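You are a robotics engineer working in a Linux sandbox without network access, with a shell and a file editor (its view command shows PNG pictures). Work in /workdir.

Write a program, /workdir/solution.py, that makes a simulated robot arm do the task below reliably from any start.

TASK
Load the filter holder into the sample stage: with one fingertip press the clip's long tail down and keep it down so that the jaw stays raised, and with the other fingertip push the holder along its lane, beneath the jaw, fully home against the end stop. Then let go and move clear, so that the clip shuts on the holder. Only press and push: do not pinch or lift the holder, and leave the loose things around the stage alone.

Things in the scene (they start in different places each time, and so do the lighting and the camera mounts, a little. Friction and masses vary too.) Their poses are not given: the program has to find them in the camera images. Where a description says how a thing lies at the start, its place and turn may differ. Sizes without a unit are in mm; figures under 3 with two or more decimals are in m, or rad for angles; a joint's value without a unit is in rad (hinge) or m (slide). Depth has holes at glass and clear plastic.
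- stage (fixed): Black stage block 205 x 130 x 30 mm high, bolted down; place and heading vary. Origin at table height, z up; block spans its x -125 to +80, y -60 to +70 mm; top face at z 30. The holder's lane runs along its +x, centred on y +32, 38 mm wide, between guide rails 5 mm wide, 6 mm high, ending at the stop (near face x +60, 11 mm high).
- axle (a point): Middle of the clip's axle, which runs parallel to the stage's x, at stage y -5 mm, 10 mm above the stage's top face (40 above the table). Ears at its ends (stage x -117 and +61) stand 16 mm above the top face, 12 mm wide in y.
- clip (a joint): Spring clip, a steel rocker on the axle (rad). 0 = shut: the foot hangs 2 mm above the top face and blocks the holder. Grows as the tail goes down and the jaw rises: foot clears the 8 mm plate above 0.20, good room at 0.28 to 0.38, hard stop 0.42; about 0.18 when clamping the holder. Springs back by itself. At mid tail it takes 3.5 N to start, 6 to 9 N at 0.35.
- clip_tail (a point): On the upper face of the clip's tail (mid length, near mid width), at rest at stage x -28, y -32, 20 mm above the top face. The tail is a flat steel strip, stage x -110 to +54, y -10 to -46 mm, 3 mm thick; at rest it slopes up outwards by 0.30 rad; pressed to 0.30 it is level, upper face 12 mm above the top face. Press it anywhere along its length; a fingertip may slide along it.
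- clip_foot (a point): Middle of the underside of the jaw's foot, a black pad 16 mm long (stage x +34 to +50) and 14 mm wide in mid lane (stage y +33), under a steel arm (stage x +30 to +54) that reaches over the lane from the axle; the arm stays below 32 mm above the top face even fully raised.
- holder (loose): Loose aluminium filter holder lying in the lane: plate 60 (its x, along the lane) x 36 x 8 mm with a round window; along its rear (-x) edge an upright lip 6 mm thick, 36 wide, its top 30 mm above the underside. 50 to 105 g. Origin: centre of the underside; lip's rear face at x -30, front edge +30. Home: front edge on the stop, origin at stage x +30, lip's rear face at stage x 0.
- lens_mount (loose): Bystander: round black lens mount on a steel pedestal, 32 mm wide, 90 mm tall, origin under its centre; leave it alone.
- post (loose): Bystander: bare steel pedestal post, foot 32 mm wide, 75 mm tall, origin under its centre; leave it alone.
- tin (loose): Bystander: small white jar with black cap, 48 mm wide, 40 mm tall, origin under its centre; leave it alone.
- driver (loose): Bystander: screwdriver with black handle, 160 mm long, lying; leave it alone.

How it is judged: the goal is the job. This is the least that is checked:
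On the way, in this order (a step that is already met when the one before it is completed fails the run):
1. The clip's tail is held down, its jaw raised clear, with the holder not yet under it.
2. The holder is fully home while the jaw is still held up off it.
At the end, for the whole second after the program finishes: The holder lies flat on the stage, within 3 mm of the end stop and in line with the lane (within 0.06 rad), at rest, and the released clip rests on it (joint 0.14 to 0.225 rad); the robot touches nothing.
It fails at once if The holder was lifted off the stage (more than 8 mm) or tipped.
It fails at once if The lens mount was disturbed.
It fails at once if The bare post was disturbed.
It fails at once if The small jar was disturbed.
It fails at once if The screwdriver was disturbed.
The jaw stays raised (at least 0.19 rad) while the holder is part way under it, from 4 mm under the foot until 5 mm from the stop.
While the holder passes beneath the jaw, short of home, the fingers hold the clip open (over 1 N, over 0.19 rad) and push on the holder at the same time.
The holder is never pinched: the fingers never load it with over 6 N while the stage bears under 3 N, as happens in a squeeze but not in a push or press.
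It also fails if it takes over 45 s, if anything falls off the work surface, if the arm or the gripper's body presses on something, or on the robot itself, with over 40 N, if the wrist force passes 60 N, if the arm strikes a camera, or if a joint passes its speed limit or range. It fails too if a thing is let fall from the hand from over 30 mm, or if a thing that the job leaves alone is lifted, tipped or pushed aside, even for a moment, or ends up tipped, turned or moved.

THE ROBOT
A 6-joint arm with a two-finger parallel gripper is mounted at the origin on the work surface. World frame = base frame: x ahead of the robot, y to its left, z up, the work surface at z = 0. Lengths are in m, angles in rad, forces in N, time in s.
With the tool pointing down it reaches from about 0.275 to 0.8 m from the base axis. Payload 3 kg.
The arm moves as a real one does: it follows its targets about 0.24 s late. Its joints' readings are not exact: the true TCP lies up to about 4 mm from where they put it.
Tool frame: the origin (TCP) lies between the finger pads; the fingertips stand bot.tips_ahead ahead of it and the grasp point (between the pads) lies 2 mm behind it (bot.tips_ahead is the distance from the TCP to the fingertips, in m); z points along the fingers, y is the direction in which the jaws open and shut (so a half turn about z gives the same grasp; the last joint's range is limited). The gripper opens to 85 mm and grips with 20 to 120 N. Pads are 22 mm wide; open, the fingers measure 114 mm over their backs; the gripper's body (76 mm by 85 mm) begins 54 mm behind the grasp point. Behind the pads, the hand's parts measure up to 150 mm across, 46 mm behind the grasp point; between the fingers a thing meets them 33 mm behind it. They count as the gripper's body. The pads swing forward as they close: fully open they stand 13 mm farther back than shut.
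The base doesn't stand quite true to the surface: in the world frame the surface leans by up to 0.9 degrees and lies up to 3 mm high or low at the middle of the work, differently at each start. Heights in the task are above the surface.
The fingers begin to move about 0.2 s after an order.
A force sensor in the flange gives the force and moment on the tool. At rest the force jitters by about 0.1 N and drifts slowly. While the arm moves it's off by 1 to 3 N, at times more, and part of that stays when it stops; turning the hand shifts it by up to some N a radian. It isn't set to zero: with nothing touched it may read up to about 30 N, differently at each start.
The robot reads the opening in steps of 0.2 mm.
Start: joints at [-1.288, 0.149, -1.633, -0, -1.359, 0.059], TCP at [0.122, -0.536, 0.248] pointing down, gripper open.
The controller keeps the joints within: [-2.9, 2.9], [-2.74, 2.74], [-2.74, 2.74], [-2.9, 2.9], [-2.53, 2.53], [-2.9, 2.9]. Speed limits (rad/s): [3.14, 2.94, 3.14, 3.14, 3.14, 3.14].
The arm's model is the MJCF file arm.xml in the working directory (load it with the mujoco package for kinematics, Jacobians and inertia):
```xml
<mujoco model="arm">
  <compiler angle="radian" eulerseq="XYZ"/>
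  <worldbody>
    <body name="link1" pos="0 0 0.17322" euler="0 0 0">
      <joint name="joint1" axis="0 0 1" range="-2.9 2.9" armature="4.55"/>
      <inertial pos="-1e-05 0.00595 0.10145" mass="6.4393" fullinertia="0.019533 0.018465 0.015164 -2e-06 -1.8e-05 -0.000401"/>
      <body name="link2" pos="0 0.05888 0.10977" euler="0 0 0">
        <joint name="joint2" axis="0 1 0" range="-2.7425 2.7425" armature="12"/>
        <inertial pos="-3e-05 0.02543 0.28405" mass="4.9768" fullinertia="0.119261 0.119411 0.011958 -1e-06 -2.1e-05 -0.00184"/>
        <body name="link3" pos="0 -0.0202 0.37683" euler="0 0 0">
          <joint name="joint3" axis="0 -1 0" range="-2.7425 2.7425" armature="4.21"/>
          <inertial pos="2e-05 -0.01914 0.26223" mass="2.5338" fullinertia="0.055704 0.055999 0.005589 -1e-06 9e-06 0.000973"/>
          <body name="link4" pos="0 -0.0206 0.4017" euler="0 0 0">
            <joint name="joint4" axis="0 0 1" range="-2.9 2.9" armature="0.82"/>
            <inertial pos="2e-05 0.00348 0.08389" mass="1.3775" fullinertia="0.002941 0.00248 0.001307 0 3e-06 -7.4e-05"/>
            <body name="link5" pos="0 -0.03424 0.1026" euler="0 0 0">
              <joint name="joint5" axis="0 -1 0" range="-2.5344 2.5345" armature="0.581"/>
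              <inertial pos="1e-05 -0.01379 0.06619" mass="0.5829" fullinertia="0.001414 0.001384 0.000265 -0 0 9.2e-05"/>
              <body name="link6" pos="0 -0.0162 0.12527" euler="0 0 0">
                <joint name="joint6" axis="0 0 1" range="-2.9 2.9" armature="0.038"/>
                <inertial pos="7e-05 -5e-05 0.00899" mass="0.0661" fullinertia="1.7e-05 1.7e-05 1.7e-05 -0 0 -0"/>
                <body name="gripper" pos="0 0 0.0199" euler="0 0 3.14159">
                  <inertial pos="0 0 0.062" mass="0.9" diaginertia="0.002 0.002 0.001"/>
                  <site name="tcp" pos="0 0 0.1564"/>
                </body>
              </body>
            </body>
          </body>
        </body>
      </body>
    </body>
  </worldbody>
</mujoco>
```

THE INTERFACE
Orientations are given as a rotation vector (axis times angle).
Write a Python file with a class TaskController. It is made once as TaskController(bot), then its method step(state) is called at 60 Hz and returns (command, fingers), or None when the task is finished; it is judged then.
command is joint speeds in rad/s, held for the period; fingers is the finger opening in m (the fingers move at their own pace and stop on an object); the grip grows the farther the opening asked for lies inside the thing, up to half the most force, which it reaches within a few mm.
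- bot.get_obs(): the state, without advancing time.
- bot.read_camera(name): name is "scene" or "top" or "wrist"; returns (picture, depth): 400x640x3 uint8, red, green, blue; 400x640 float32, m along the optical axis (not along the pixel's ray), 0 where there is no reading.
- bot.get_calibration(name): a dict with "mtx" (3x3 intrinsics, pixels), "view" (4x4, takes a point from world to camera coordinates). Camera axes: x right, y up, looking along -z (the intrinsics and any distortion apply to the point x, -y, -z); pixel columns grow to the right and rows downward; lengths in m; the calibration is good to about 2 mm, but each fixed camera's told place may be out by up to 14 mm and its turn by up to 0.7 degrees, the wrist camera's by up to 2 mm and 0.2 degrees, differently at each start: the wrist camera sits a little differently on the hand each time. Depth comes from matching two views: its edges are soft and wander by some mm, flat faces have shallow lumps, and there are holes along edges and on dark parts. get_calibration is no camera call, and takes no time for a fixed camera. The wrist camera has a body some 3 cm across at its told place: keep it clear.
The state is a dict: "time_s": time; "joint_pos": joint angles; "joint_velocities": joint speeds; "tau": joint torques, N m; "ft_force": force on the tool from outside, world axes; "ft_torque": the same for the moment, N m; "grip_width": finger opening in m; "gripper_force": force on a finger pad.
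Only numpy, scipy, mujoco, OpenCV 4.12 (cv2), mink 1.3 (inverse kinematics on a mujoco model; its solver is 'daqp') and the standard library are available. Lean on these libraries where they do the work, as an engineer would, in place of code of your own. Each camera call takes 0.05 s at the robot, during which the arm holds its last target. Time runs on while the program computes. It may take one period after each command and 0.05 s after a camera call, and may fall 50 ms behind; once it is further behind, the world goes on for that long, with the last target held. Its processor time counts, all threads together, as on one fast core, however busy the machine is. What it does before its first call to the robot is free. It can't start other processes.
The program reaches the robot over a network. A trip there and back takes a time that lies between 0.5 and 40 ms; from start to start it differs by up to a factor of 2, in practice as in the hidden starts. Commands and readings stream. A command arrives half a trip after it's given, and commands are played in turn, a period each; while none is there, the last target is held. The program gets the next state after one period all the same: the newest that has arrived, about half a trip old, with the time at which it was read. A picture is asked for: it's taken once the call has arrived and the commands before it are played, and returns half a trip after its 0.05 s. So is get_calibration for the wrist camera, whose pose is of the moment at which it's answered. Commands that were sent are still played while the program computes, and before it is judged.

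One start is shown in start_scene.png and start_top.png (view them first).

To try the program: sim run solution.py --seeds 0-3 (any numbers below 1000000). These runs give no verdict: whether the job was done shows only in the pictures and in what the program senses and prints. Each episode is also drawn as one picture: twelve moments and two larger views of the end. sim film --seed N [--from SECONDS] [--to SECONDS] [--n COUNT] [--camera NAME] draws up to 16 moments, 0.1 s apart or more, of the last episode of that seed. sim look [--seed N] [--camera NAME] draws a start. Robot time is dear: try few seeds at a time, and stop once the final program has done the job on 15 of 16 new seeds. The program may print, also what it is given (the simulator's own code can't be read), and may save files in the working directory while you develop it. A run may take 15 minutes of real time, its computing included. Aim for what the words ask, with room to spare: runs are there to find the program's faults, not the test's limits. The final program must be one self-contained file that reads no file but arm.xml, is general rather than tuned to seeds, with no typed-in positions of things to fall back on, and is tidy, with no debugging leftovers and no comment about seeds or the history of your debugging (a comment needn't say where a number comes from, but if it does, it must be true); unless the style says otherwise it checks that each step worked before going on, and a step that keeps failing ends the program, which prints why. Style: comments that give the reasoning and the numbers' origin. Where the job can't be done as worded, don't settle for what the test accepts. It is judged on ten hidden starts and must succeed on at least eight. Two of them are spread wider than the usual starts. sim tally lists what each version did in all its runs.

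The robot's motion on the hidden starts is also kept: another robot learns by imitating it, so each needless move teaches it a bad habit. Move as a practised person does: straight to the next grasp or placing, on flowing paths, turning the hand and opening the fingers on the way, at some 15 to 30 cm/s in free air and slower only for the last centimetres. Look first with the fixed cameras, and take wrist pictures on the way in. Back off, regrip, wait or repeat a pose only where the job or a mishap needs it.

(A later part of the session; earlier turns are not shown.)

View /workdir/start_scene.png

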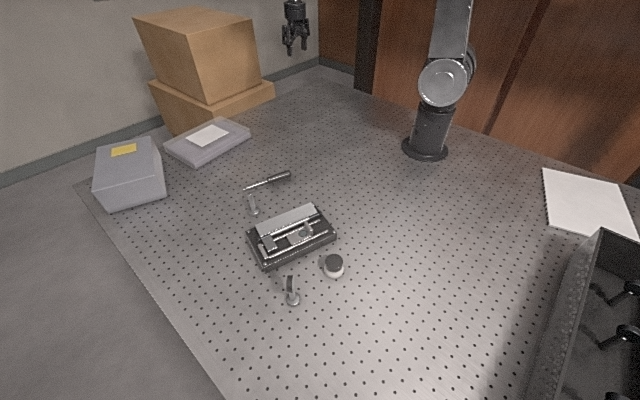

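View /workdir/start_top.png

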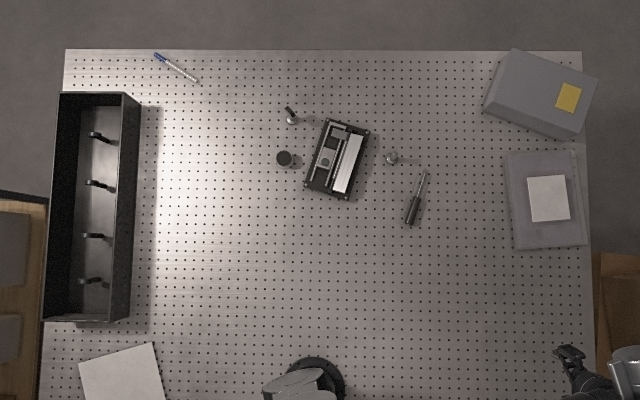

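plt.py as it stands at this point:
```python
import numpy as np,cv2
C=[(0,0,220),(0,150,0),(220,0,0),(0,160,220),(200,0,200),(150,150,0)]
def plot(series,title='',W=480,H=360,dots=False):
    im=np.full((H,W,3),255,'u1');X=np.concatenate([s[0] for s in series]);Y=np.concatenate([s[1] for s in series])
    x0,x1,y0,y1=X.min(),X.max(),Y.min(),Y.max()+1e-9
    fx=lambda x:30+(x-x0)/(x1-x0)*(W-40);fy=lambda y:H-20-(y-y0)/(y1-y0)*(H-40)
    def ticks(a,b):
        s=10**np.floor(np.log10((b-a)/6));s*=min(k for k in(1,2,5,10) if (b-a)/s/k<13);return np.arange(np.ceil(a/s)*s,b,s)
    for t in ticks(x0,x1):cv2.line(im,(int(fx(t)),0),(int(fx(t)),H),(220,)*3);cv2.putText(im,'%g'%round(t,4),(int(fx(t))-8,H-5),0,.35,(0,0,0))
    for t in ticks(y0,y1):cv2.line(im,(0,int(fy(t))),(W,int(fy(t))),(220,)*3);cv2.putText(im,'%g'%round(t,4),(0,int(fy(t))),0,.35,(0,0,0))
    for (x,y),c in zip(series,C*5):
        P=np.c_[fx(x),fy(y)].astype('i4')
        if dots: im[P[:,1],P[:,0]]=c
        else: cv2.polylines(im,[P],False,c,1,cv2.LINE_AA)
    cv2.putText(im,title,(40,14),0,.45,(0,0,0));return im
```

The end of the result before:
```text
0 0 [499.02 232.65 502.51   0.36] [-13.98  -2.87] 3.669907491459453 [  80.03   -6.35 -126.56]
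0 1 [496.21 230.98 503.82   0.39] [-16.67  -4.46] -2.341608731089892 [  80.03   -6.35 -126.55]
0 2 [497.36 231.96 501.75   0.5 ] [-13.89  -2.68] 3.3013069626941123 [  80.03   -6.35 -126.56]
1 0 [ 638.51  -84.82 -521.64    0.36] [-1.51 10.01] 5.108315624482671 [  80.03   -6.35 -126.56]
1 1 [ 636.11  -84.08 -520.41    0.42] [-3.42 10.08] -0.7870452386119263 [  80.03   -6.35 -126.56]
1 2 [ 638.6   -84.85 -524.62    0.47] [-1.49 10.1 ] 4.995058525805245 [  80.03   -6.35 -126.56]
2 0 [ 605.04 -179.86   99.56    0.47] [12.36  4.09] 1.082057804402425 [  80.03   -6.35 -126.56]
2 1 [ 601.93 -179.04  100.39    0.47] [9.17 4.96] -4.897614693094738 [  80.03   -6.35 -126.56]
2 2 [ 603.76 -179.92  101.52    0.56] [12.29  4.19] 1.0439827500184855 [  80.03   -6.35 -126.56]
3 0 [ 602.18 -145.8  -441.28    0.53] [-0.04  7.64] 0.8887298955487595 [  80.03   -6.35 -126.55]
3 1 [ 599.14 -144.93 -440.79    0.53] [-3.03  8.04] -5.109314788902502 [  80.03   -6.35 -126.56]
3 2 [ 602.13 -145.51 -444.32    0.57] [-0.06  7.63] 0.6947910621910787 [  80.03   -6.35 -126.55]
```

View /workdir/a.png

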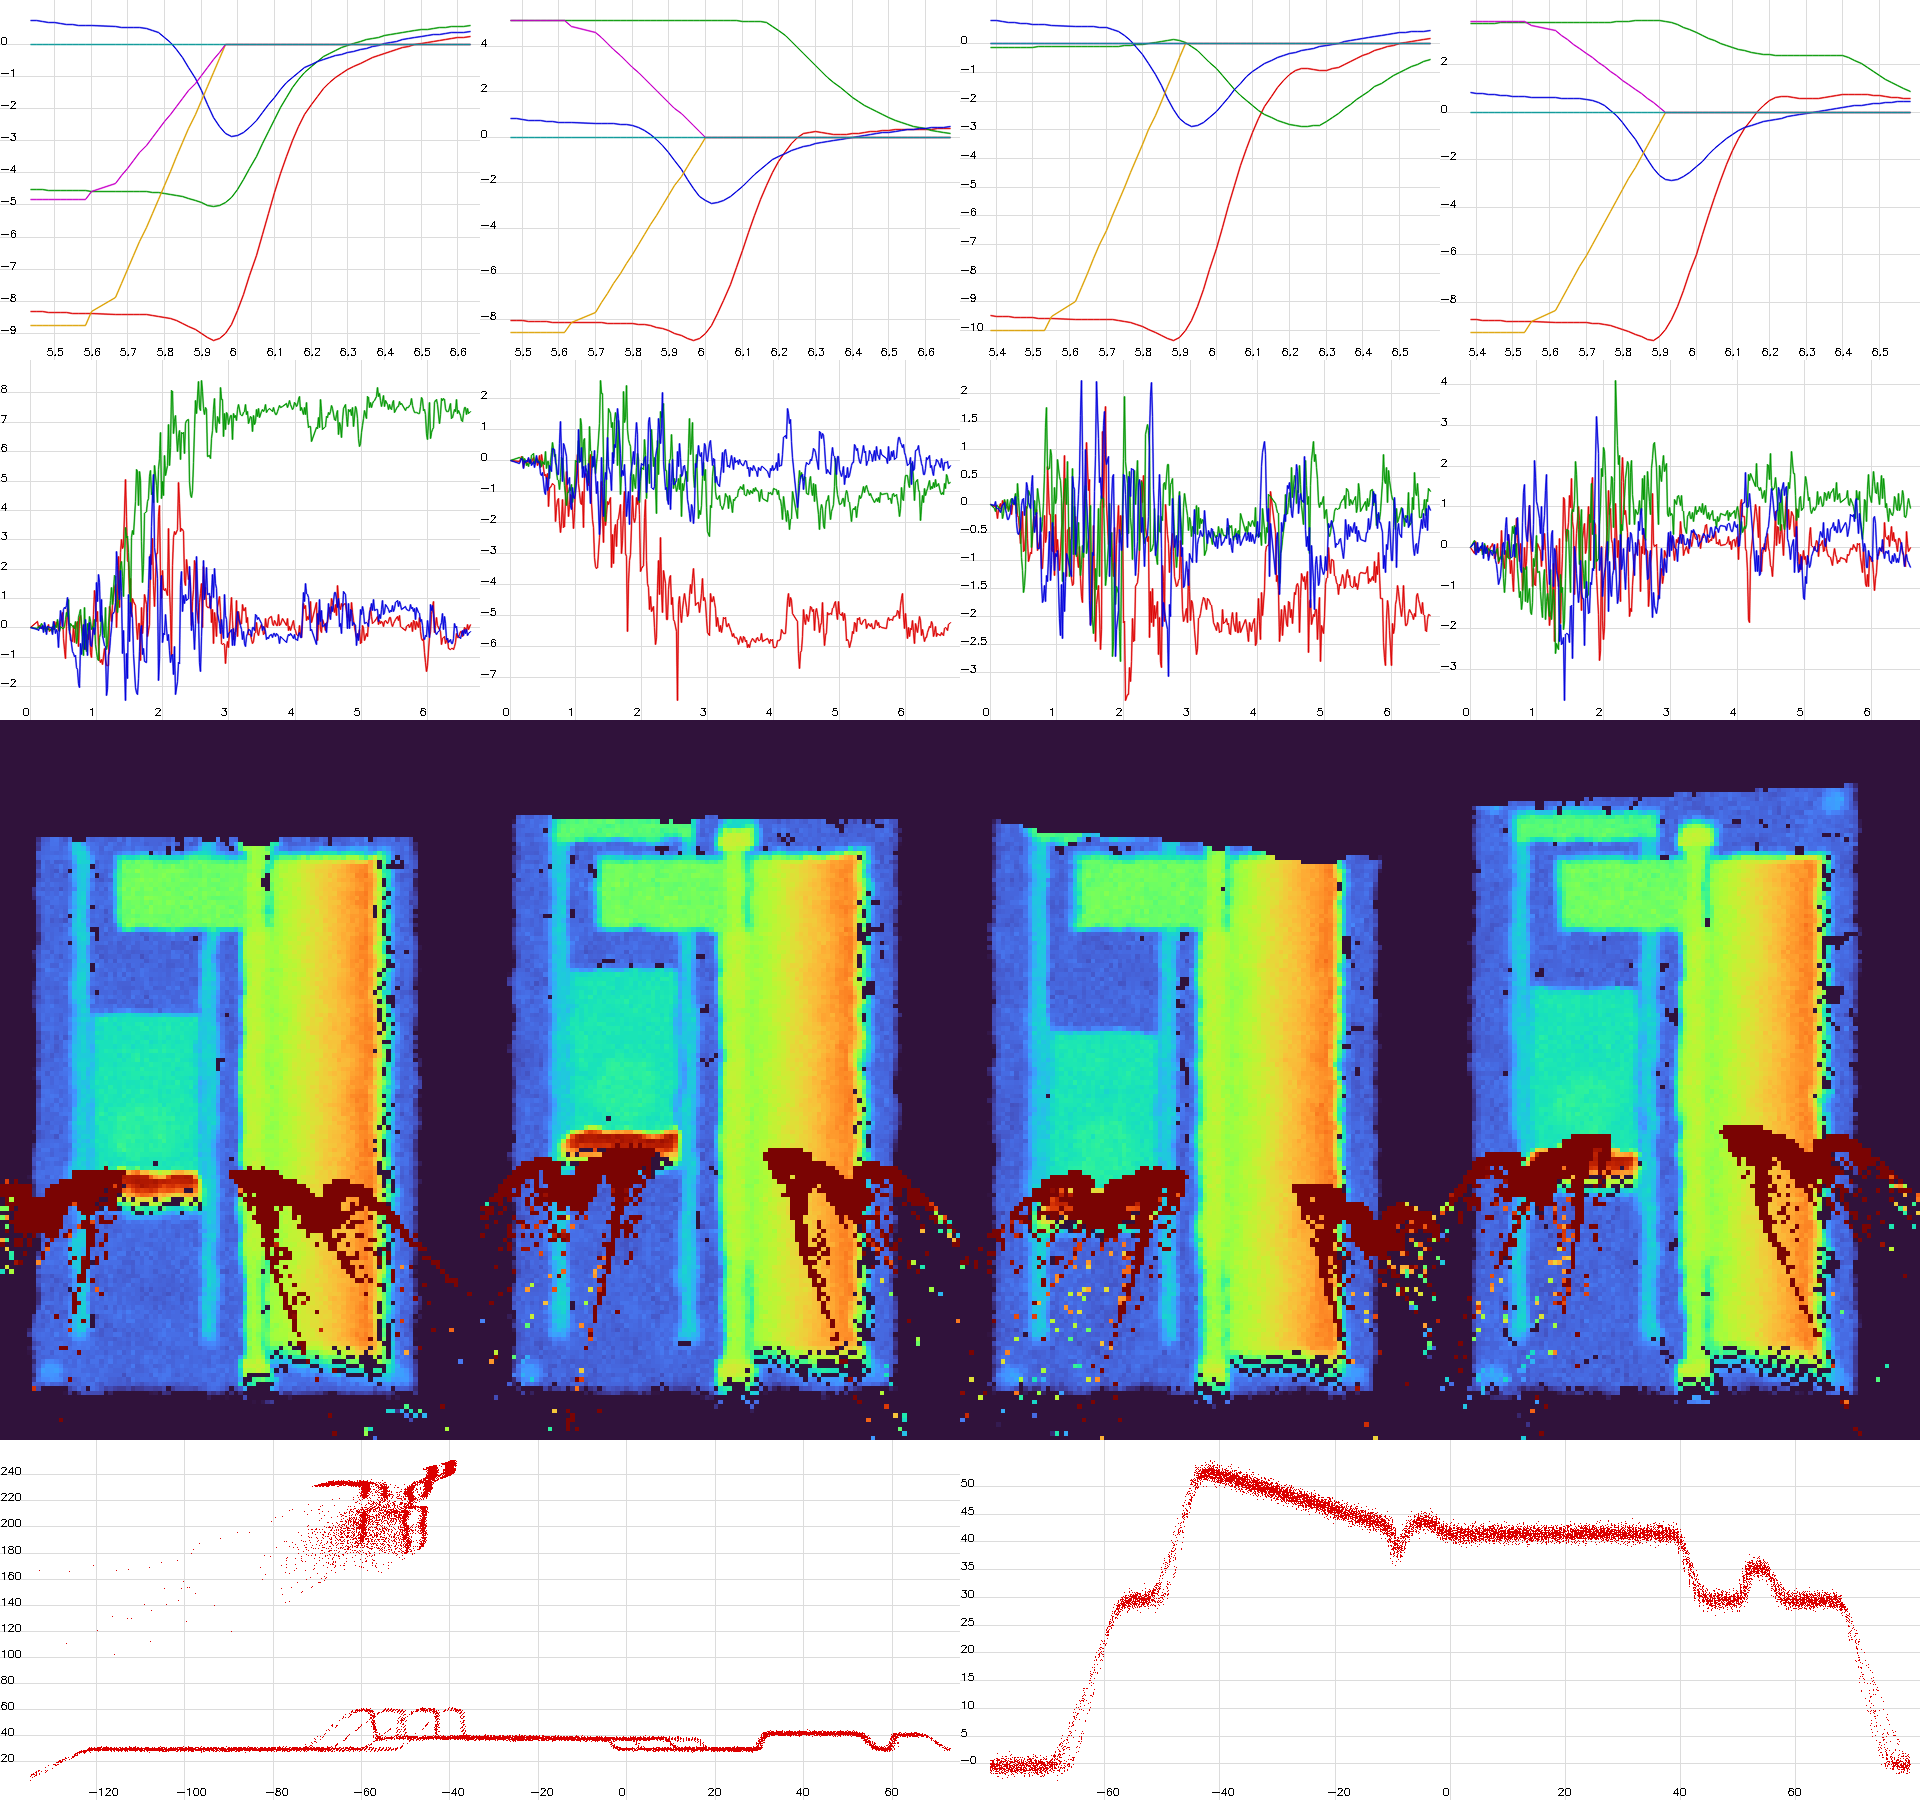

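```bash
cd /workdir; cat > v4.py <<'E'
import pickle,glob,numpy as np,mujoco,cv2
from plt import plot
m=mujoco.MjModel.from_xml_path('arm.xml');dd=mujoco.MjData(m)
def grav(q,v): dd.qpos[:]=q;dd.qvel[:]=v;mujoco.mj_forward(m,dd);return dd.qfrc_bias.copy()
rows=[]
for f in sorted(glob.glob('data/h*.pkl'))[1:3]:
    L=pickle.load(open(f,'rb'))['log'];t=np.array([l[0]['time_s'] for l in L]);q,v,tau=[np.array([l[0][k] for l in L]) for k in('joint_pos','joint_velocities','tau')];c=np.array([l[1] for l in L])
    g=np.array([grav(*a) for a in zip(q,v)]);k=t>3.1
    rows.append(np.hstack([plot([(t[k],(z[k,j]-c[-1,j])*1e3) for z in(q,c)]+[(t[k]+.24,(c[k,j]-c[-1,j])*1e3)],'j%d'%(j+1)) for j in(0,1,2,4)]))
    rows.append(np.hstack([plot([(t,(tau-g)[:,j]),(t,(np.interp(t-.24,t,c[:,j])-q[:,j])*1e3)],'tau,err j%d'%(j+1)) for j in(0,1,2,4)]))
cv2.imwrite('a.png',np.vstack(rows))
E
python3 v4.py
```

View /workdir/a.png

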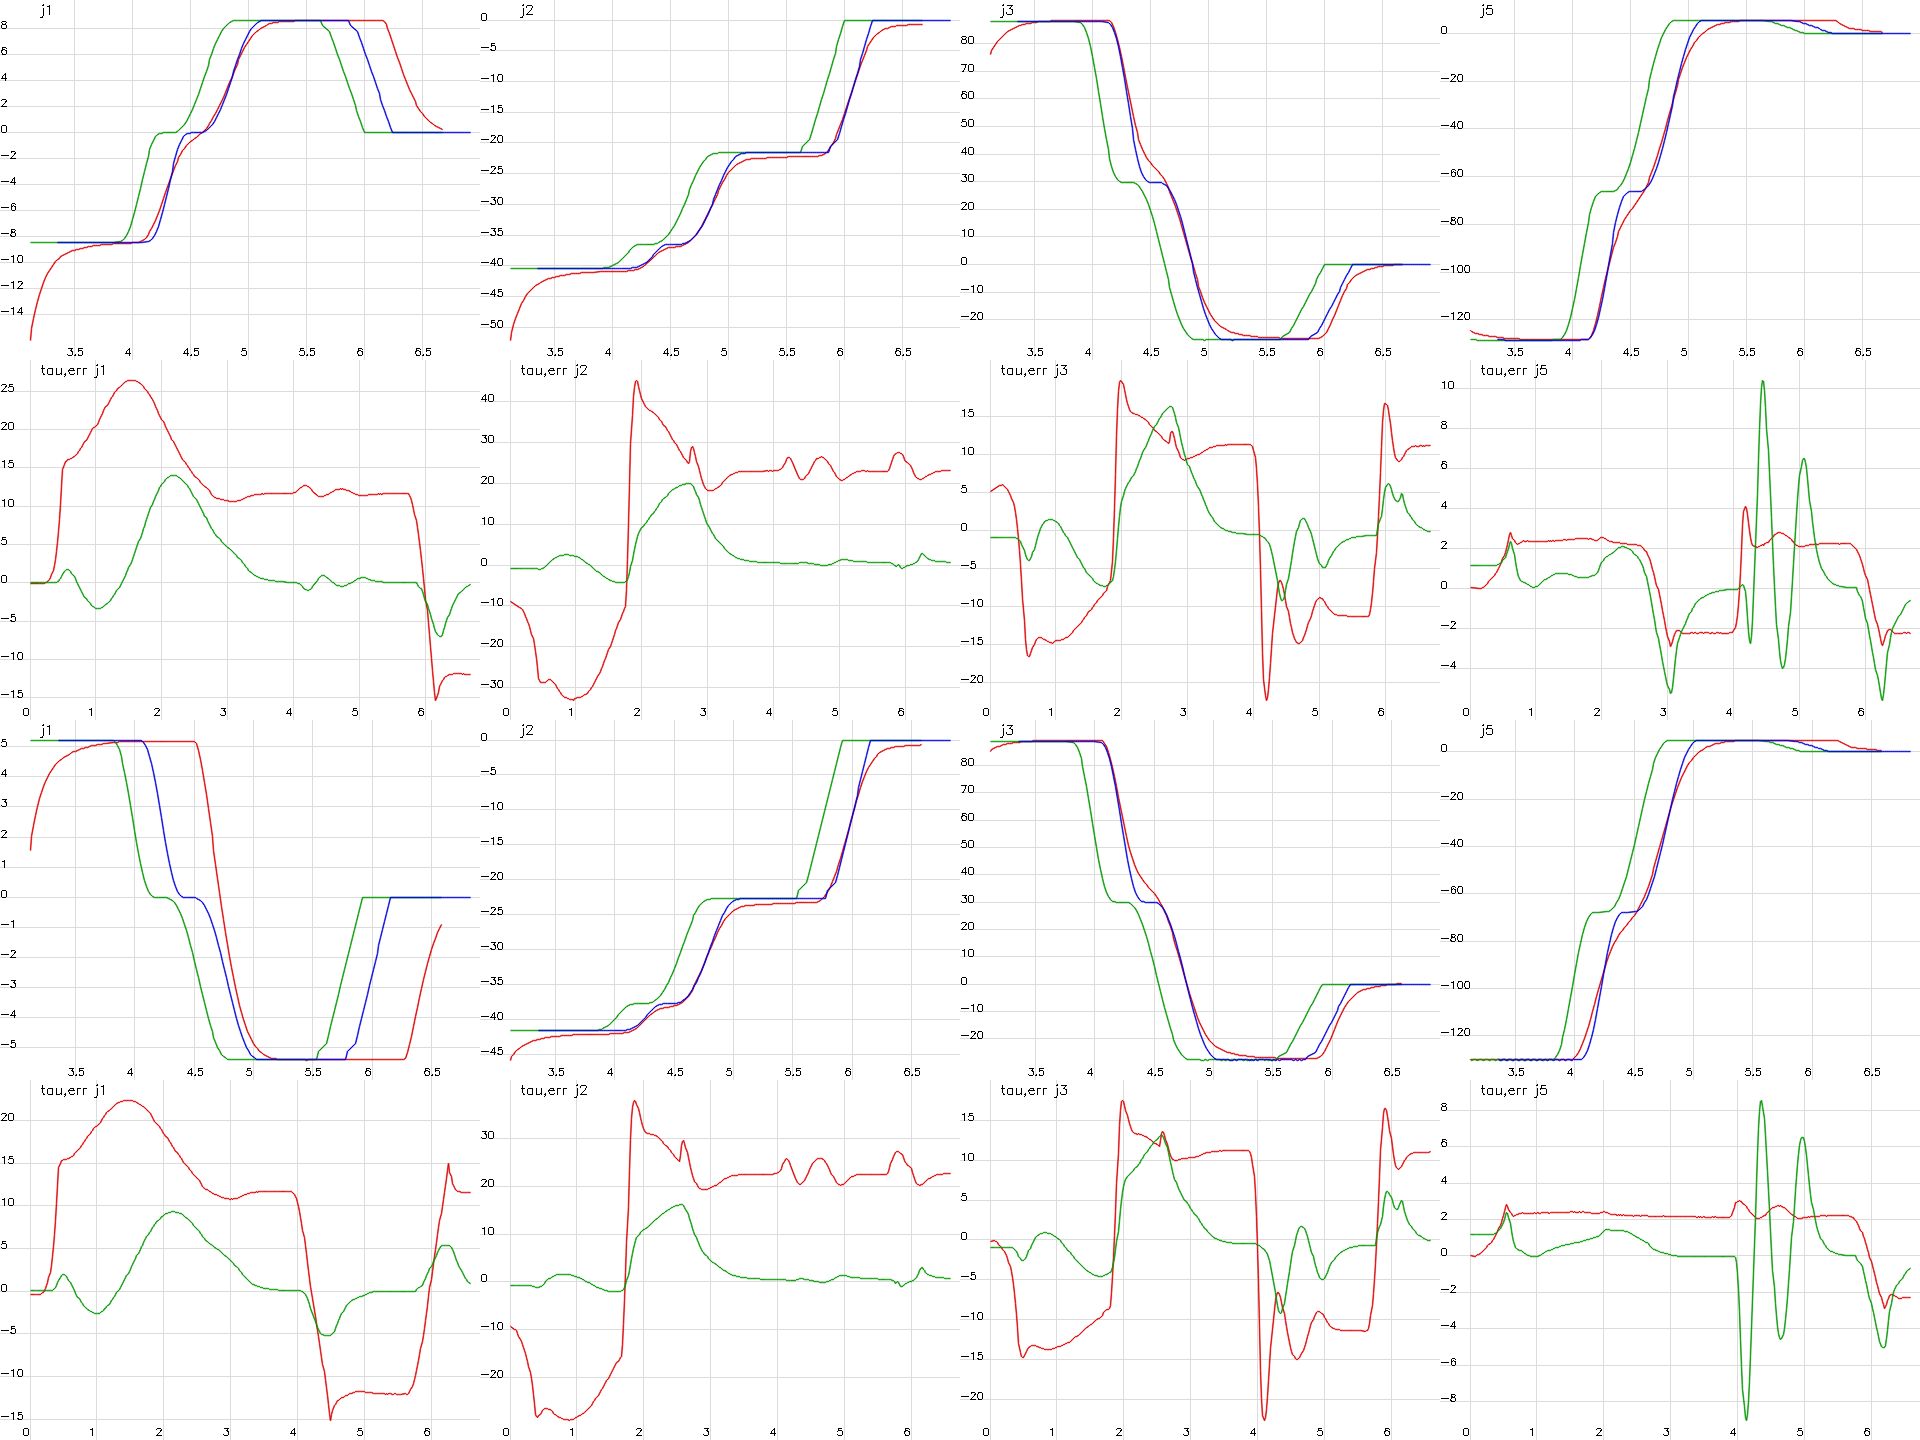

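```bash
cd /workdir; cat > solution.py <<'E'
"""Load the filter holder into the sample stage.

The hand points down, its jaws open across the stage so that one fingertip is
over the clip's tail and the other over the lane, behind the holder's lip. Going
down opens the clip; going along the lane then pushes the holder home while the
first fingertip slides on the tail.

The top camera finds the stage roughly. Wrist depth pictures, taken on the move,
give its exact pose, the holder's place and the clip's angle. The end stop is
found by touch. Units are m, rad, N and s unless marked mm.
"""
from collections import deque

import cv2
import mink
import mujoco
import numpy as np
from scipy.interpolate import BPoly
from scipy.ndimage import map_coordinates
from scipy.optimize import least_squares
from scipy.spatial.transform import Rotation

DT = 1 / 60
LAG = 0.24                # the arm follows its target this late

# The stage in its own frame, from the task's description.
BLOCK_SIZE = (0.205, 0.130)
BLOCK_CENTRE = np.array([-0.0225, 0.005, 0.0])
LANE_Y = 0.032
AXLE_Y = -0.005
TAIL_LEVEL = 0.30         # clip angle at which the tail is level ...
TAIL_LEVEL_Z = 0.042      # ... and the height of its upper face then
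LIP_TOP = 0.060
LIP_AT_FOOT = -0.026      # lip's rear face when the 60 mm plate meets the foot (x +34)

# The hand. The pads' inner faces stand at stage y -32 (mid tail) and +28 (which
# centres the other pad, some 8 mm thick, in the lane).
OPENING = 0.060
HAND_Y = -0.002
PAD_HALF_WIDTH = 0.011
PAD_THICKNESS = 0.008
PAD_SETBACK = 0.0055      # pads swing back on an arc: 13 mm fully open, this at OPENING
HAND_DOWN = Rotation.from_euler("x", np.pi)

# The plan. Heights are those of the fingertips above the table.
VIEW_Z = 0.17             # most of the stage is in the wrist view; bystanders reach 0.09
VIEW_X = -0.075           # about where the press will be
CLEAR_Z = 0.12
LIP_GAP = 0.008           # pad to lip going down: camera error (3 mm) plus joint stiction
FIRST_PRESS = 0.22        # shallow enough that a 3 mm height error misses the hard stop
HOLD_ANGLE = 0.33         # middle of the clip's "good room", 0.28 to 0.38
SAFE_ANGLE = 0.25         # least angle to go under the jaw with; the foot clears at 0.20
STOP_DOUBT = 0.004        # the stop is felt for within this of where it was seen
STOP_FORCE = 4.0          # rise over the sliding friction; slow-speed noise is about 1 N
JAM_FORCE = 25.0          # well over spring plus friction, well under the 60 N limit
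HOME_TOLERANCE = 0.0015   # half of the 3 mm allowed
TRIES = 3

FAST, PRESS_SPEED, PUSH_SPEED, CREEP = 0.28, 0.035, 0.05, 0.006
ACCELERATION = 0.5


class Failure(Exception):
    """A step could not be made to work."""


# ---------------------------------------------------------------- perception

class Frame:
    """A pose in the world."""

    def __init__(self, origin, rotation):
        self.origin, self.rotation = np.asarray(origin, float), rotation
        self.axes = rotation.as_matrix()

    def local(self, points):
        return (points - self.origin) @ self.axes

    def world(self, points):
        return np.asarray(points) @ self.axes.T + self.origin

    def moved(self, shift, turn):
        """This frame shifted along its own axes, then turned about its z."""
        return Frame(self.world(shift), self.rotation * Rotation.from_rotvec([0, 0, turn]))


def point_cloud(depth, calibration, stride=2):
    """World points of a depth picture's valid pixels."""
    k, camera = calibration["mtx"], np.linalg.inv(calibration["view"])
    rows, cols = np.nonzero(depth[::stride, ::stride])
    rows, cols = rows * stride, cols * stride
    d = depth[rows, cols]
    rays = np.stack([(cols - k[0, 2]) / k[0, 0] * d, (k[1, 2] - rows) / k[1, 1] * d, -d], 1)
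    return rays @ camera[:3, :3].T + camera[:3, 3]


def thinned(points, count):
    return points[::max(1, len(points) // count)]


def inside(points, x=(-np.inf, np.inf), y=(-np.inf, np.inf), z=(-np.inf, np.inf)):
    """Mask of the points within a box."""
    mask = np.ones(len(points), bool)
    for values, (low, high) in zip(points.T, (x, y, z)):
        mask &= (values > low) & (values < high)
    return mask


def fit_plane(points, bands):
    """(a, b, c) of z = ax + by + c, refitted to the points within ever tighter bands."""
    if len(points) < 50:
        raise Failure("too little depth on a surface to be measured")
    design = np.c_[points[:, :2], np.ones(len(points))]
    plane = np.array([0, 0, np.median(points[:, 2])])
    for band in bands:
        near = np.abs(design @ plane - points[:, 2]) < band
        plane = np.linalg.lstsq(design[near], points[near, 2], rcond=None)[0]
    return plane


def on_table(points, frame, bands):
    """The frame laid onto the table seen in the points, keeping place and heading."""
    local = frame.local(thinned(points, 4000))
    a, b, c = fit_plane(local[inside(local, z=(-0.04, 0.025))], bands)
    return Frame(frame.world([0, 0, c]), frame.rotation * Rotation.from_rotvec([b, -a, 0]))


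MAP_X, MAP_Y = np.mgrid[-160:120, -90:100] + 0.5     # 1 mm cells around the stage


def height_map(angle, blur_mm):
    """Heights (m) of the empty stage with the clip at an angle, blurred.

    Sizes are in mm, from the description; those it leaves out (rails' start,
    stop's depth, axle, jaw arm's height and reach) were read off wrist depth.
    """
    out = 1000 * AXLE_Y - MAP_Y
    slope = TAIL_LEVEL - angle
    parts = [
        (-125, 80, -60, 70, 30),                                            # block
        (-107, 60, 8, 13, 36), (-107, 60, 51, 56, 36),                      # rails
        (60, 68, 8, 56, 41),                                                # stop
        (-117, 61, -9, -1, 44),                                             # axle
        (-121, -113, -11, 1, 46), (57, 65, -11, 1, 46),                     # ears
        (30, 54, -5, -5 + 46 * np.cos(angle), 42 - out * np.tan(angle)),    # jaw arm
        (-110, 54, -5 - 41 * np.cos(slope), -10, 42 + out * np.tan(slope)),  # tail
    ]
    heights = np.zeros(MAP_X.shape)
    for x0, x1, y0, y1, top in parts:
        heights = np.where((MAP_X > x0) & (MAP_X < x1) & (MAP_Y > y0) & (MAP_Y < y1), top, heights)
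    return cv2.GaussianBlur(heights / 1000, None, blur_mm)


def fit_stage(points, stage, angle, blur_mm, floor):
    """Slide and turn the stage model onto the points above the height `floor`.

    Returns the new frame and the mean height misfit. A wide blur pulls in from
    far off, a narrow one is exact. The lane is left out: the holder is in it.
    """
    local = stage.local(points)
    keep = inside(local, (-0.15, 0.105), (-0.085, 0.095), (floor, 0.07))
    keep &= ~inside(local, (-0.1, 0.028), (LANE_Y - 0.019, LANE_Y + 0.019))
    if keep.sum() < 300:
        raise Failure("the stage is not in the picture")
    local = thinned(local[keep], 2000)
    heights = height_map(angle, blur_mm)

    def misfit(move):
        p = Frame(move[:3], Rotation.from_rotvec([0, 0, move[3]])).local(local)
        cells = [1000 * p[:, 0] - MAP_X[0, 0], 1000 * p[:, 1] - MAP_Y[0, 0]]
        return p[:, 2] - map_coordinates(heights, cells, order=1, mode="nearest")

    fit = least_squares(misfit, np.zeros(4), loss="soft_l1", f_scale=0.001 * blur_mm,
                        x_scale=[0.01, 0.01, 0.01, 0.1], ftol=1e-3, max_nfev=12)
    return stage.moved(fit.x[:3], fit.x[3]), np.abs(fit.fun).mean()


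def find_stage(points):
    """Rough stage frame from the top camera: a plateau of the block's size."""
    reach, cell = 0.95, 0.005
    points = points[(np.hypot(points[:, 0], points[:, 1]) < reach) & (points[:, 0] > 0)]
    table = on_table(points, Frame([0, 0, 0], Rotation.identity()), (0.02, 0.008, 0.005))
    local = table.local(points)
    raised = local[inside(local, (-reach, reach), (-reach, reach), (0.016, 0.065))]
    cols, rows = ((raised[:, :2] + reach) / cell).astype(int).T
    mask = np.zeros((int(2 * reach / cell) + 1,) * 2, np.uint8)
    mask[rows, cols] = 1
    # Fill depth holes, then rub out all under 55 mm wide, as every bystander is.
    mask = cv2.morphologyEx(mask, cv2.MORPH_CLOSE, np.ones((3, 3), np.uint8))
    mask = cv2.morphologyEx(mask, cv2.MORPH_OPEN, cv2.getStructuringElement(cv2.MORPH_ELLIPSE, (11, 11)))
    fits = []
    for outline in cv2.findContours(mask, cv2.RETR_EXTERNAL, cv2.CHAIN_APPROX_SIMPLE)[0]:
        centre, size, degrees = cv2.minAreaRect(outline)
        if np.abs(np.sort(size)[::-1] * cell - BLOCK_SIZE).max() > 0.05:
            continue
        heading = np.radians(degrees if size[0] > size[1] else degrees + 90)
        middle = [*((np.array(centre) + 0.5) * cell - reach), 0]
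        for turn in (heading, heading + np.pi):      # the high tail tells the ends apart
            guess = table.moved(middle, turn).moved(-BLOCK_CENTRE, 0)
            fits.append(fit_stage(points, guess, 0, 5, -0.02))
    if not fits:
        raise Failure("the top camera shows nothing of the stage's size")
    return min(fits, key=lambda fit: fit[1])[0]


def clip_angle(local):
    """The clip's angle, from the slope of the tail ahead of the hand (stage-frame points)."""
    tail = local[inside(local, (-0.03, 0.048), (-0.039, -0.015), (0.033, 0.06))]
    return TAIL_LEVEL + np.arctan(fit_plane(thinned(tail, 2000), (0.01, 0.003, 0.0015))[1])


def lip_place(local):
    """Stage x of the lip's rear face: 3 mm behind the middle of its top."""
    top = local[inside(local, (-0.11, 0.02), (LANE_Y - 0.014, LANE_Y + 0.014),
                       (LIP_TOP - 0.003, LIP_TOP + 0.003))]
    if len(top) < 15:
        raise Failure("the holder's lip is not to be seen in the lane")
    return np.median(top[:, 0]) - 0.003


def tip_height(angle):
    """Fingertip height that holds the clip at an angle.

    The pad's outer edge bears on a rising tail, its inner edge on a falling one.
    """
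    lever = AXLE_Y - (HAND_Y - OPENING / 2) + (PAD_THICKNESS if angle < TAIL_LEVEL else 0)
    return TAIL_LEVEL_Z + lever * np.tan(TAIL_LEVEL - angle)


# ---------------------------------------------------------------- the controller

class TaskController:
    """The task is written as a generator that yields joint speeds, one period each.

    Poses are those of the point midway between the fingertips, as 6-vectors:
    place, and rotation vector of the turn away from HAND_DOWN.
    """

    def __init__(self, bot):
        cv2.setNumThreads(1)
        self.bot = bot
        self.tips = np.array([0, 0, bot.tips_ahead - PAD_SETBACK])
        model = mujoco.MjModel.from_xml_path("arm.xml")
        self.commanded = mink.Configuration(model)
        self.measured = mink.Configuration(model)
        self.tcp_task = mink.FrameTask("tcp", "site", position_cost=1.0, orientation_cost=0.3)
        self.limits = [mink.ConfigurationLimit(model, min_distance_from_limits=0.03),
                       mink.VelocityLimit(model, {f"joint{i}": 2.0 for i in range(1, 7)})]
        self.forces = deque(maxlen=30)
        self.speed = 0.0              # of the target, so that paths join without stopping
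        self.target = None
        self.stage = None
        self.free_force = None        # the force reading with nothing touched
        self.hold_z = None            # fingertip height that gives HOLD_ANGLE
        self.script = self.run()

    def step(self, state):
        self.measured.update(state["joint_pos"])
        self.forces.append(np.array(state["ft_force"]))
        speeds = next(self.script, None)
        return None if speeds is None else (speeds, OPENING)

    # ---- sensing

    def hand_pose(self):
        tcp = self.measured.get_transform_frame_to_world("tcp", "site").as_matrix()
        turn = Rotation.from_matrix(tcp[:3, :3]) * HAND_DOWN.inv()
        return np.r_[tcp[:3, 3] + tcp[:3, :3] @ self.tips, turn.as_rotvec()]

    def hand(self):
        """Where the fingertips are, in the stage's frame."""
        return self.stage.local(self.hand_pose()[:3])

    def aim(self):
        """Where they have been sent, in the stage's frame."""
        return self.stage.local(self.target[:3])

    def force(self, periods=3):
        """Recent mean of the force reading, along the stage's axes."""
        return np.mean(list(self.forces)[-periods:], 0) @ self.stage.axes

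    def jammed(self):
        return np.linalg.norm(self.force() - self.free_force) > JAM_FORCE

    def picture(self, name):
        # The pose is asked for first: it is then that of the exposure, not of 0.05 s later.
        calibration = self.bot.get_calibration(name)
        return point_cloud(self.bot.read_camera(name)[1], calibration, 2 if name == "wrist" else 1)

    def locate(self):
        """Fix the stage's frame from the first wrist view; returns the lip's place."""
        points = self.picture("wrist")
        stage = on_table(points, self.stage, (0.01, 0.003, 0.002))
        stage, _ = fit_stage(points, stage, 0, 6, -0.02)
        # The soft flanks of the block's outline would bias the exact fit: top faces only.
        stage, misfit = fit_stage(points, stage, 0, 1.2, 0.027)
        if misfit > 0.002:
            raise Failure(f"the wrist view misses the stage's shape by {1000 * misfit:.1f} mm")
        self.stage = stage
        return lip_place(stage.local(points))

    def inspect(self):
        """Lip's place and clip's angle, both against the stage as seen in the same picture."""
        points = self.picture("wrist")
        angle = clip_angle(self.stage.local(points))
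        stage, _ = fit_stage(points, self.stage, angle, 1.2, 0.027)
        return lip_place(stage.local(points)), angle

    def gauge_clip(self):
        """Measure the clip's angle under the finger and set the height to hold from it.

        Pairing the angle with the hand's height cancels the errors of camera,
        joint readings and finger length.
        """
        height = self.hand()[2]
        angle = clip_angle(self.stage.local(self.picture("wrist")))
        self.hold_z = height + tip_height(HOLD_ANGLE) - tip_height(angle)
        return angle

    # ---- moving

    def pose(self, x, z):
        """The hand astride the axle at stage x and height z."""
        return np.r_[self.stage.world([x, HAND_Y, z]), self.stage.rotation.as_rotvec()]

    def command(self, pose):
        """Joint speeds that bring the arm's target to a pose in one period."""
        self.target = pose
        turn = (Rotation.from_rotvec(pose[3:]) * HAND_DOWN).as_matrix()
        self.tcp_task.set_target(mink.SE3.from_rotation_and_translation(
            mink.SO3.from_matrix(turn), pose[:3] - turn @ self.tips))
        speeds = mink.solve_ik(self.commanded, [self.tcp_task], DT, "daqp",
                               damping=1e-6, limits=self.limits)
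        self.commanded.integrate_inplace(speeds, DT)
        return speeds

    def glide(self, controls, top_speed, end_speed, until=lambda: False):
        """Follow the Bezier curve from the target through control poses.

        Returns True if `until` cut the move short.
        """
        curve = BPoly(np.array([self.target, *controls])[:, None], [0, 1])
        u = np.linspace(0, 1, 200)
        arc = np.r_[0, np.cumsum(np.linalg.norm(np.diff(curve(u)[:, :3], axis=0), axis=1))]
        done = 0.0
        while done < arc[-1]:
            if until():
                return True
            braking = np.sqrt(end_speed ** 2 + ACCELERATION * (arc[-1] - done))
            self.speed = min(self.speed + ACCELERATION * DT, top_speed, braking)
            done += self.speed * DT
            yield self.command(curve(np.interp(done, arc, u)))
        return False

    def wait(self, seconds, until=lambda: False):
        for _ in range(round(seconds / DT)):
            if until():
                return
            self.speed = 0.0
            yield self.command(self.target)

    # ---- the steps

    def run(self):
        try:
            self.commanded.update(self.measured.q)
            self.target = self.hand_pose()
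            self.stage = yield from self.measure(lambda: find_stage(self.picture("top")))
            yield from self.fly_in()
            lip = yield from self.measure(self.locate)
            for _ in range(TRIES):
                try:
                    yield from self.press(lip)
                    yield from self.push_to_jaw(lip)
                    yield from self.push_home()
                except Failure as mishap:
                    print(f"Letting go: {mishap}.")
                yield from self.let_go()
                lip, angle = yield from self.measure(self.inspect)
                if abs(lip) < 2 * HOME_TOLERANCE and 0.14 < angle < 0.225:
                    print(f"Loaded: holder {-1000 * lip:.1f} mm from the stop, clip at {angle:.2f} rad.")
                    yield from self.wait(LAG)
                    return
            raise Failure(f"after {TRIES} tries the holder is {-1000 * lip:.1f} mm from the stop "
                          f"and the clip at {angle:.2f} rad")
        except Failure as reason:
            print(f"Giving up: {reason}.")

    def measure(self, look):
        """Take a look on the move; if it fails, stand still and look again."""
        for _ in range(TRIES - 1):
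            try:
                return look()
            except Failure as reason:
                print(f"Looking again: {reason}.")
                yield from self.wait(2 * LAG)
        return look()

    def fly_in(self):
        """One arc, above every bystander, that ends going down over the stage."""
        view = self.pose(VIEW_X, VIEW_Z)
        above = self.pose(VIEW_X, VIEW_Z + 0.09)
        middle = (self.target + above) / 2
        # Bow outwards if the straight way would come near the 0.275 m inner reach.
        middle[:2] *= max(1, 0.42 / np.hypot(*middle[:2]))
        yield from self.glide([middle, above, above, view], FAST, 0.13)

    def press(self, lip):
        """Come down behind the lip, onto the tail, and see that the clip gives."""
        x = lip - LIP_GAP - PAD_HALF_WIDTH
        ready = LIP_TOP + 0.006
        drop = self.aim()[2] - ready
        onward = self.target - np.r_[self.stage.axes[:, 2] * drop / 4, 0, 0, 0]
        yield from self.glide([onward, self.pose(x, ready + drop / 2), self.pose(x, ready + drop / 4),
                               self.pose(x, ready)], 0.15, PRESS_SPEED)
        self.free_force = self.force(12)
        z = tip_height(FIRST_PRESS)
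        for _ in range(TRIES):
            if (yield from self.glide([self.pose(x, z)], PRESS_SPEED, CREEP, self.jammed)):
                raise Failure("the fingers met something hard on the way down")
            yield from self.wait(2 * LAG, lambda: self.hand()[2] < z + 0.003)
            if self.gauge_clip() > 0.04:      # clearly moved, so the finger is on it
                return
            z -= 0.003
        raise Failure("the clip does not open")

    def push_to_jaw(self, lip):
        """Curve from pressing into pushing, and see that the jaw is clear.

        The elbow reverses in this curve and sticks for a moment, so the hand dips
        by up to 3 mm; leaving the last of the press until now makes room for that.
        """
        start = self.aim()[0]
        gate = max(LIP_AT_FOOT - 0.002 - PAD_HALF_WIDTH, start + 0.004)
        level = min(start + 0.016, gate)
        bend = [self.pose((start + level) / 2, self.hold_z), self.pose(level, self.hold_z)]
        for controls, speed in ((bend, PRESS_SPEED), ([self.pose(gate, self.hold_z)], PUSH_SPEED)):
            if (yield from self.glide(controls, speed, speed, self.jammed)):
                raise Failure("the holder jams in the lane")
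        for _ in range(TRIES):
            if self.gauge_clip() > SAFE_ANGLE:
                return
            yield from self.glide([self.pose(gate, self.hold_z)], PRESS_SPEED, 0, self.jammed)
            yield from self.wait(2 * LAG)
        raise Failure("the jaw does not rise clear")

    def push_home(self):
        """Push until the stop is felt, ease off, and see that the holder is home."""
        home = -PAD_HALF_WIDTH
        for _ in range(TRIES):
            near = home - STOP_DOUBT
            bend = [self.pose((self.aim()[0] + near) / 2, self.hold_z), self.pose(near, self.hold_z)]
            if not (yield from self.glide(bend, PUSH_SPEED, CREEP, self.jammed)):
                yield from self.feel_for_stop(home + STOP_DOUBT + CREEP * LAG)
            # The target has run ahead of the hand: take it back at once to cut the force.
            touched = self.hand()[0]
            self.speed = PUSH_SPEED
            yield from self.glide([self.pose(touched - 0.004, self.hold_z)], PUSH_SPEED, PUSH_SPEED)
            lip, _ = self.inspect()
            if abs(lip) < HOME_TOLERANCE:
                return
            home = touched - lip
        raise Failure("the holder stays short of the stop")

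    def feel_for_stop(self, farthest):
        """Creep on until the force against the push rises over the tail's sliding friction."""
        sliding = self.force(20)[0]
        yield from self.glide([self.pose(farthest, self.hold_z)], CREEP, CREEP,
                              lambda: sliding - self.force()[0] > STOP_FORCE or self.jammed())

    def let_go(self):
        """Leave the lip before rising, or the pad's friction would lift the holder."""
        x, _, z = self.aim()
        yield from self.wait(2 * LAG, lambda: self.hand()[0] < x + 0.0035)
        x -= 0.004
        yield from self.glide([self.pose(x, z + 0.004), self.pose(x, z + 0.012)], PRESS_SPEED, PRESS_SPEED)
        yield from self.glide([self.pose(x, CLEAR_Z)], 0.18, 0)
E
cat > dbg_tail.py <<'E'

import pickle,time
_T=TaskController
class TaskController(_T):
    def __init__(s,bot):
        super().__init__(bot); s.log=[]; s.pics=[]; s.ev=[]
    def picture(s,name):
        p=super().picture(name); s.pics.append((name,s.t,p,None if s.stage is None else (s.stage.origin,s.stage.axes))); return p
    def note(s,n,r): s.ev.append((s.t,n,r)); print('%.2f'%s.t,n,np.round(np.array(r)*1000,1),'hand',np.round(s.hand()*1000,1),'hold',s.hold_z and round(s.hold_z*1000,1)); return r
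    def locate(s):
        a=s.stage; r=super().locate(); print('stage',s.stage.origin.round(3),s.stage.rotation.as_rotvec().round(3),'corr',(a.local(s.stage.origin)*1000).round(1),(a.rotation.inv()*s.stage.rotation).as_rotvec().round(3)); return s.note('locate',r)
    def inspect(s): return s.note('inspect',super().inspect())
    def gauge_clip(s): return s.note('gauge',super().gauge_clip())
    def step(s,st):
        s.t=st['time_s']; r=super().step(st)
        s.log.append((st,s.hand_pose(),s.target.copy(),s.commanded.q.copy()))
        if r is None:
            pickle.dump(dict(log=s.log,pics=s.pics,ev=s.ev,stage=(s.stage.origin,s.stage.axes),free=s.free_force),open('data/r%d.pkl'%time.time_ns(),'wb'))
        return r
E
cat > off.py <<'E'
import pickle,glob,time
from solution import *
np.set_printoptions(precision=3,suppress=True,linewidth=150)
import solution as S
for f in sorted(glob.glob('data/[gh]*.pkl')):
    D=pickle.load(open(f,'rb'));t=time.process_time();st=find_stage(point_cloud(*D['top'][1:],1));print(st.origin,st.rotation.as_rotvec(),'%.3f'%(time.process_time()-t))
    for pic in D.get('pics',[]):
        t=time.process_time();P=point_cloud(pic[0][1],pic[1]);s=on_table(P,st,(.01,.003,.002));s,m0=fit_stage(P,s,0,6,-.02);s,m=fit_stage(P,s,0,1.2,.027);L=s.local(P)
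        print('   ',s.origin*1000,s.rotation.as_rotvec(),np.array([m0,m,lip_place(L),clip_angle(L)])*1000,'%.3f'%(time.process_time()-t))
E
OMP_NUM_THREADS=1 OPENBLAS_NUM_THREADS=1 python3 off.py
```

```text
[ 0.618 -0.146  0.006] [ 0.015 -0.003 -0.432] 0.290
[ 0.49   0.25  -0.003] [0.015 0.013 0.496] 0.189
[ 0.606 -0.192  0.007] [-0.003 -0.012  0.101] 0.199
[ 0.648 -0.086  0.004] [ 0.01   0.007 -0.549] 0.189
[ 0.581 -0.061 -0.011] [-0.004  0.013 -0.473] 0.191
[ 0.661 -0.042 -0.009] [ 0.014  0.004 -0.25 ] 0.172
[ 0.592  0.041 -0.001] [ 0.014 -0.013 -0.3  ] 0.184
[ 0.604 -0.09   0.009] [-0.005  0.009 -0.122] 0.127
[ 0.49   0.25  -0.003] [0.015 0.013 0.496] 0.096
    [498.99  232.641   3.837] [0.001 0.014 0.503] [  2.539   1.313 -55.951  -4.822] 0.065
    [495.888 230.861  -2.154] [-0.     0.017  0.504] [  2.591   1.36  -56.755   1.781] 0.061
    [498.396 232.528   3.456] [0.001 0.014 0.5  ] [  2.637   1.526 -55.932  -0.036] 0.060
[ 0.648 -0.086  0.004] [ 0.01   0.007 -0.549] 0.130
    [638.689 -84.585   5.222] [ 0.009  0.004 -0.519] [  2.788   1.357 -42.795  -3.01 ] 0.056
    [636.137 -83.732  -0.61 ] [ 0.009  0.006 -0.523] [  2.733   1.392 -42.904   4.12 ] 0.063
    [638.858 -84.415   5.144] [ 0.01   0.004 -0.521] [  2.684   1.549 -42.605  -2.286] 0.057
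[ 0.606 -0.192  0.007] [-0.003 -0.012  0.101] 0.124
    [ 605.941 -179.557    1.352] [ 0.003 -0.012  0.099] [  2.859   1.406 -62.468   3.634] 0.063
    [ 602.603 -179.053   -4.59 ] [ 0.005 -0.01   0.098] [  2.87    1.423 -62.395   6.76 ] 0.063
    [ 605.911 -179.594    1.33 ] [ 0.004 -0.013  0.101] [  3.043   1.52  -62.457   6.346] 0.053
[ 0.618 -0.146  0.006] [ 0.015 -0.003 -0.432] 0.112
    [ 602.32  -145.718    1.205] [ 0.007  0.002 -0.442] [  2.831   1.244 -48.438   1.582] 0.071
    [ 599.142 -144.698   -4.782] [ 0.007  0.005 -0.443] [  2.792   1.352 -48.61    2.491] 0.075
    [ 602.497 -145.241    0.971] [ 0.008  0.002 -0.441] [  2.717   1.448 -48.649  -3.141] 0.050
```

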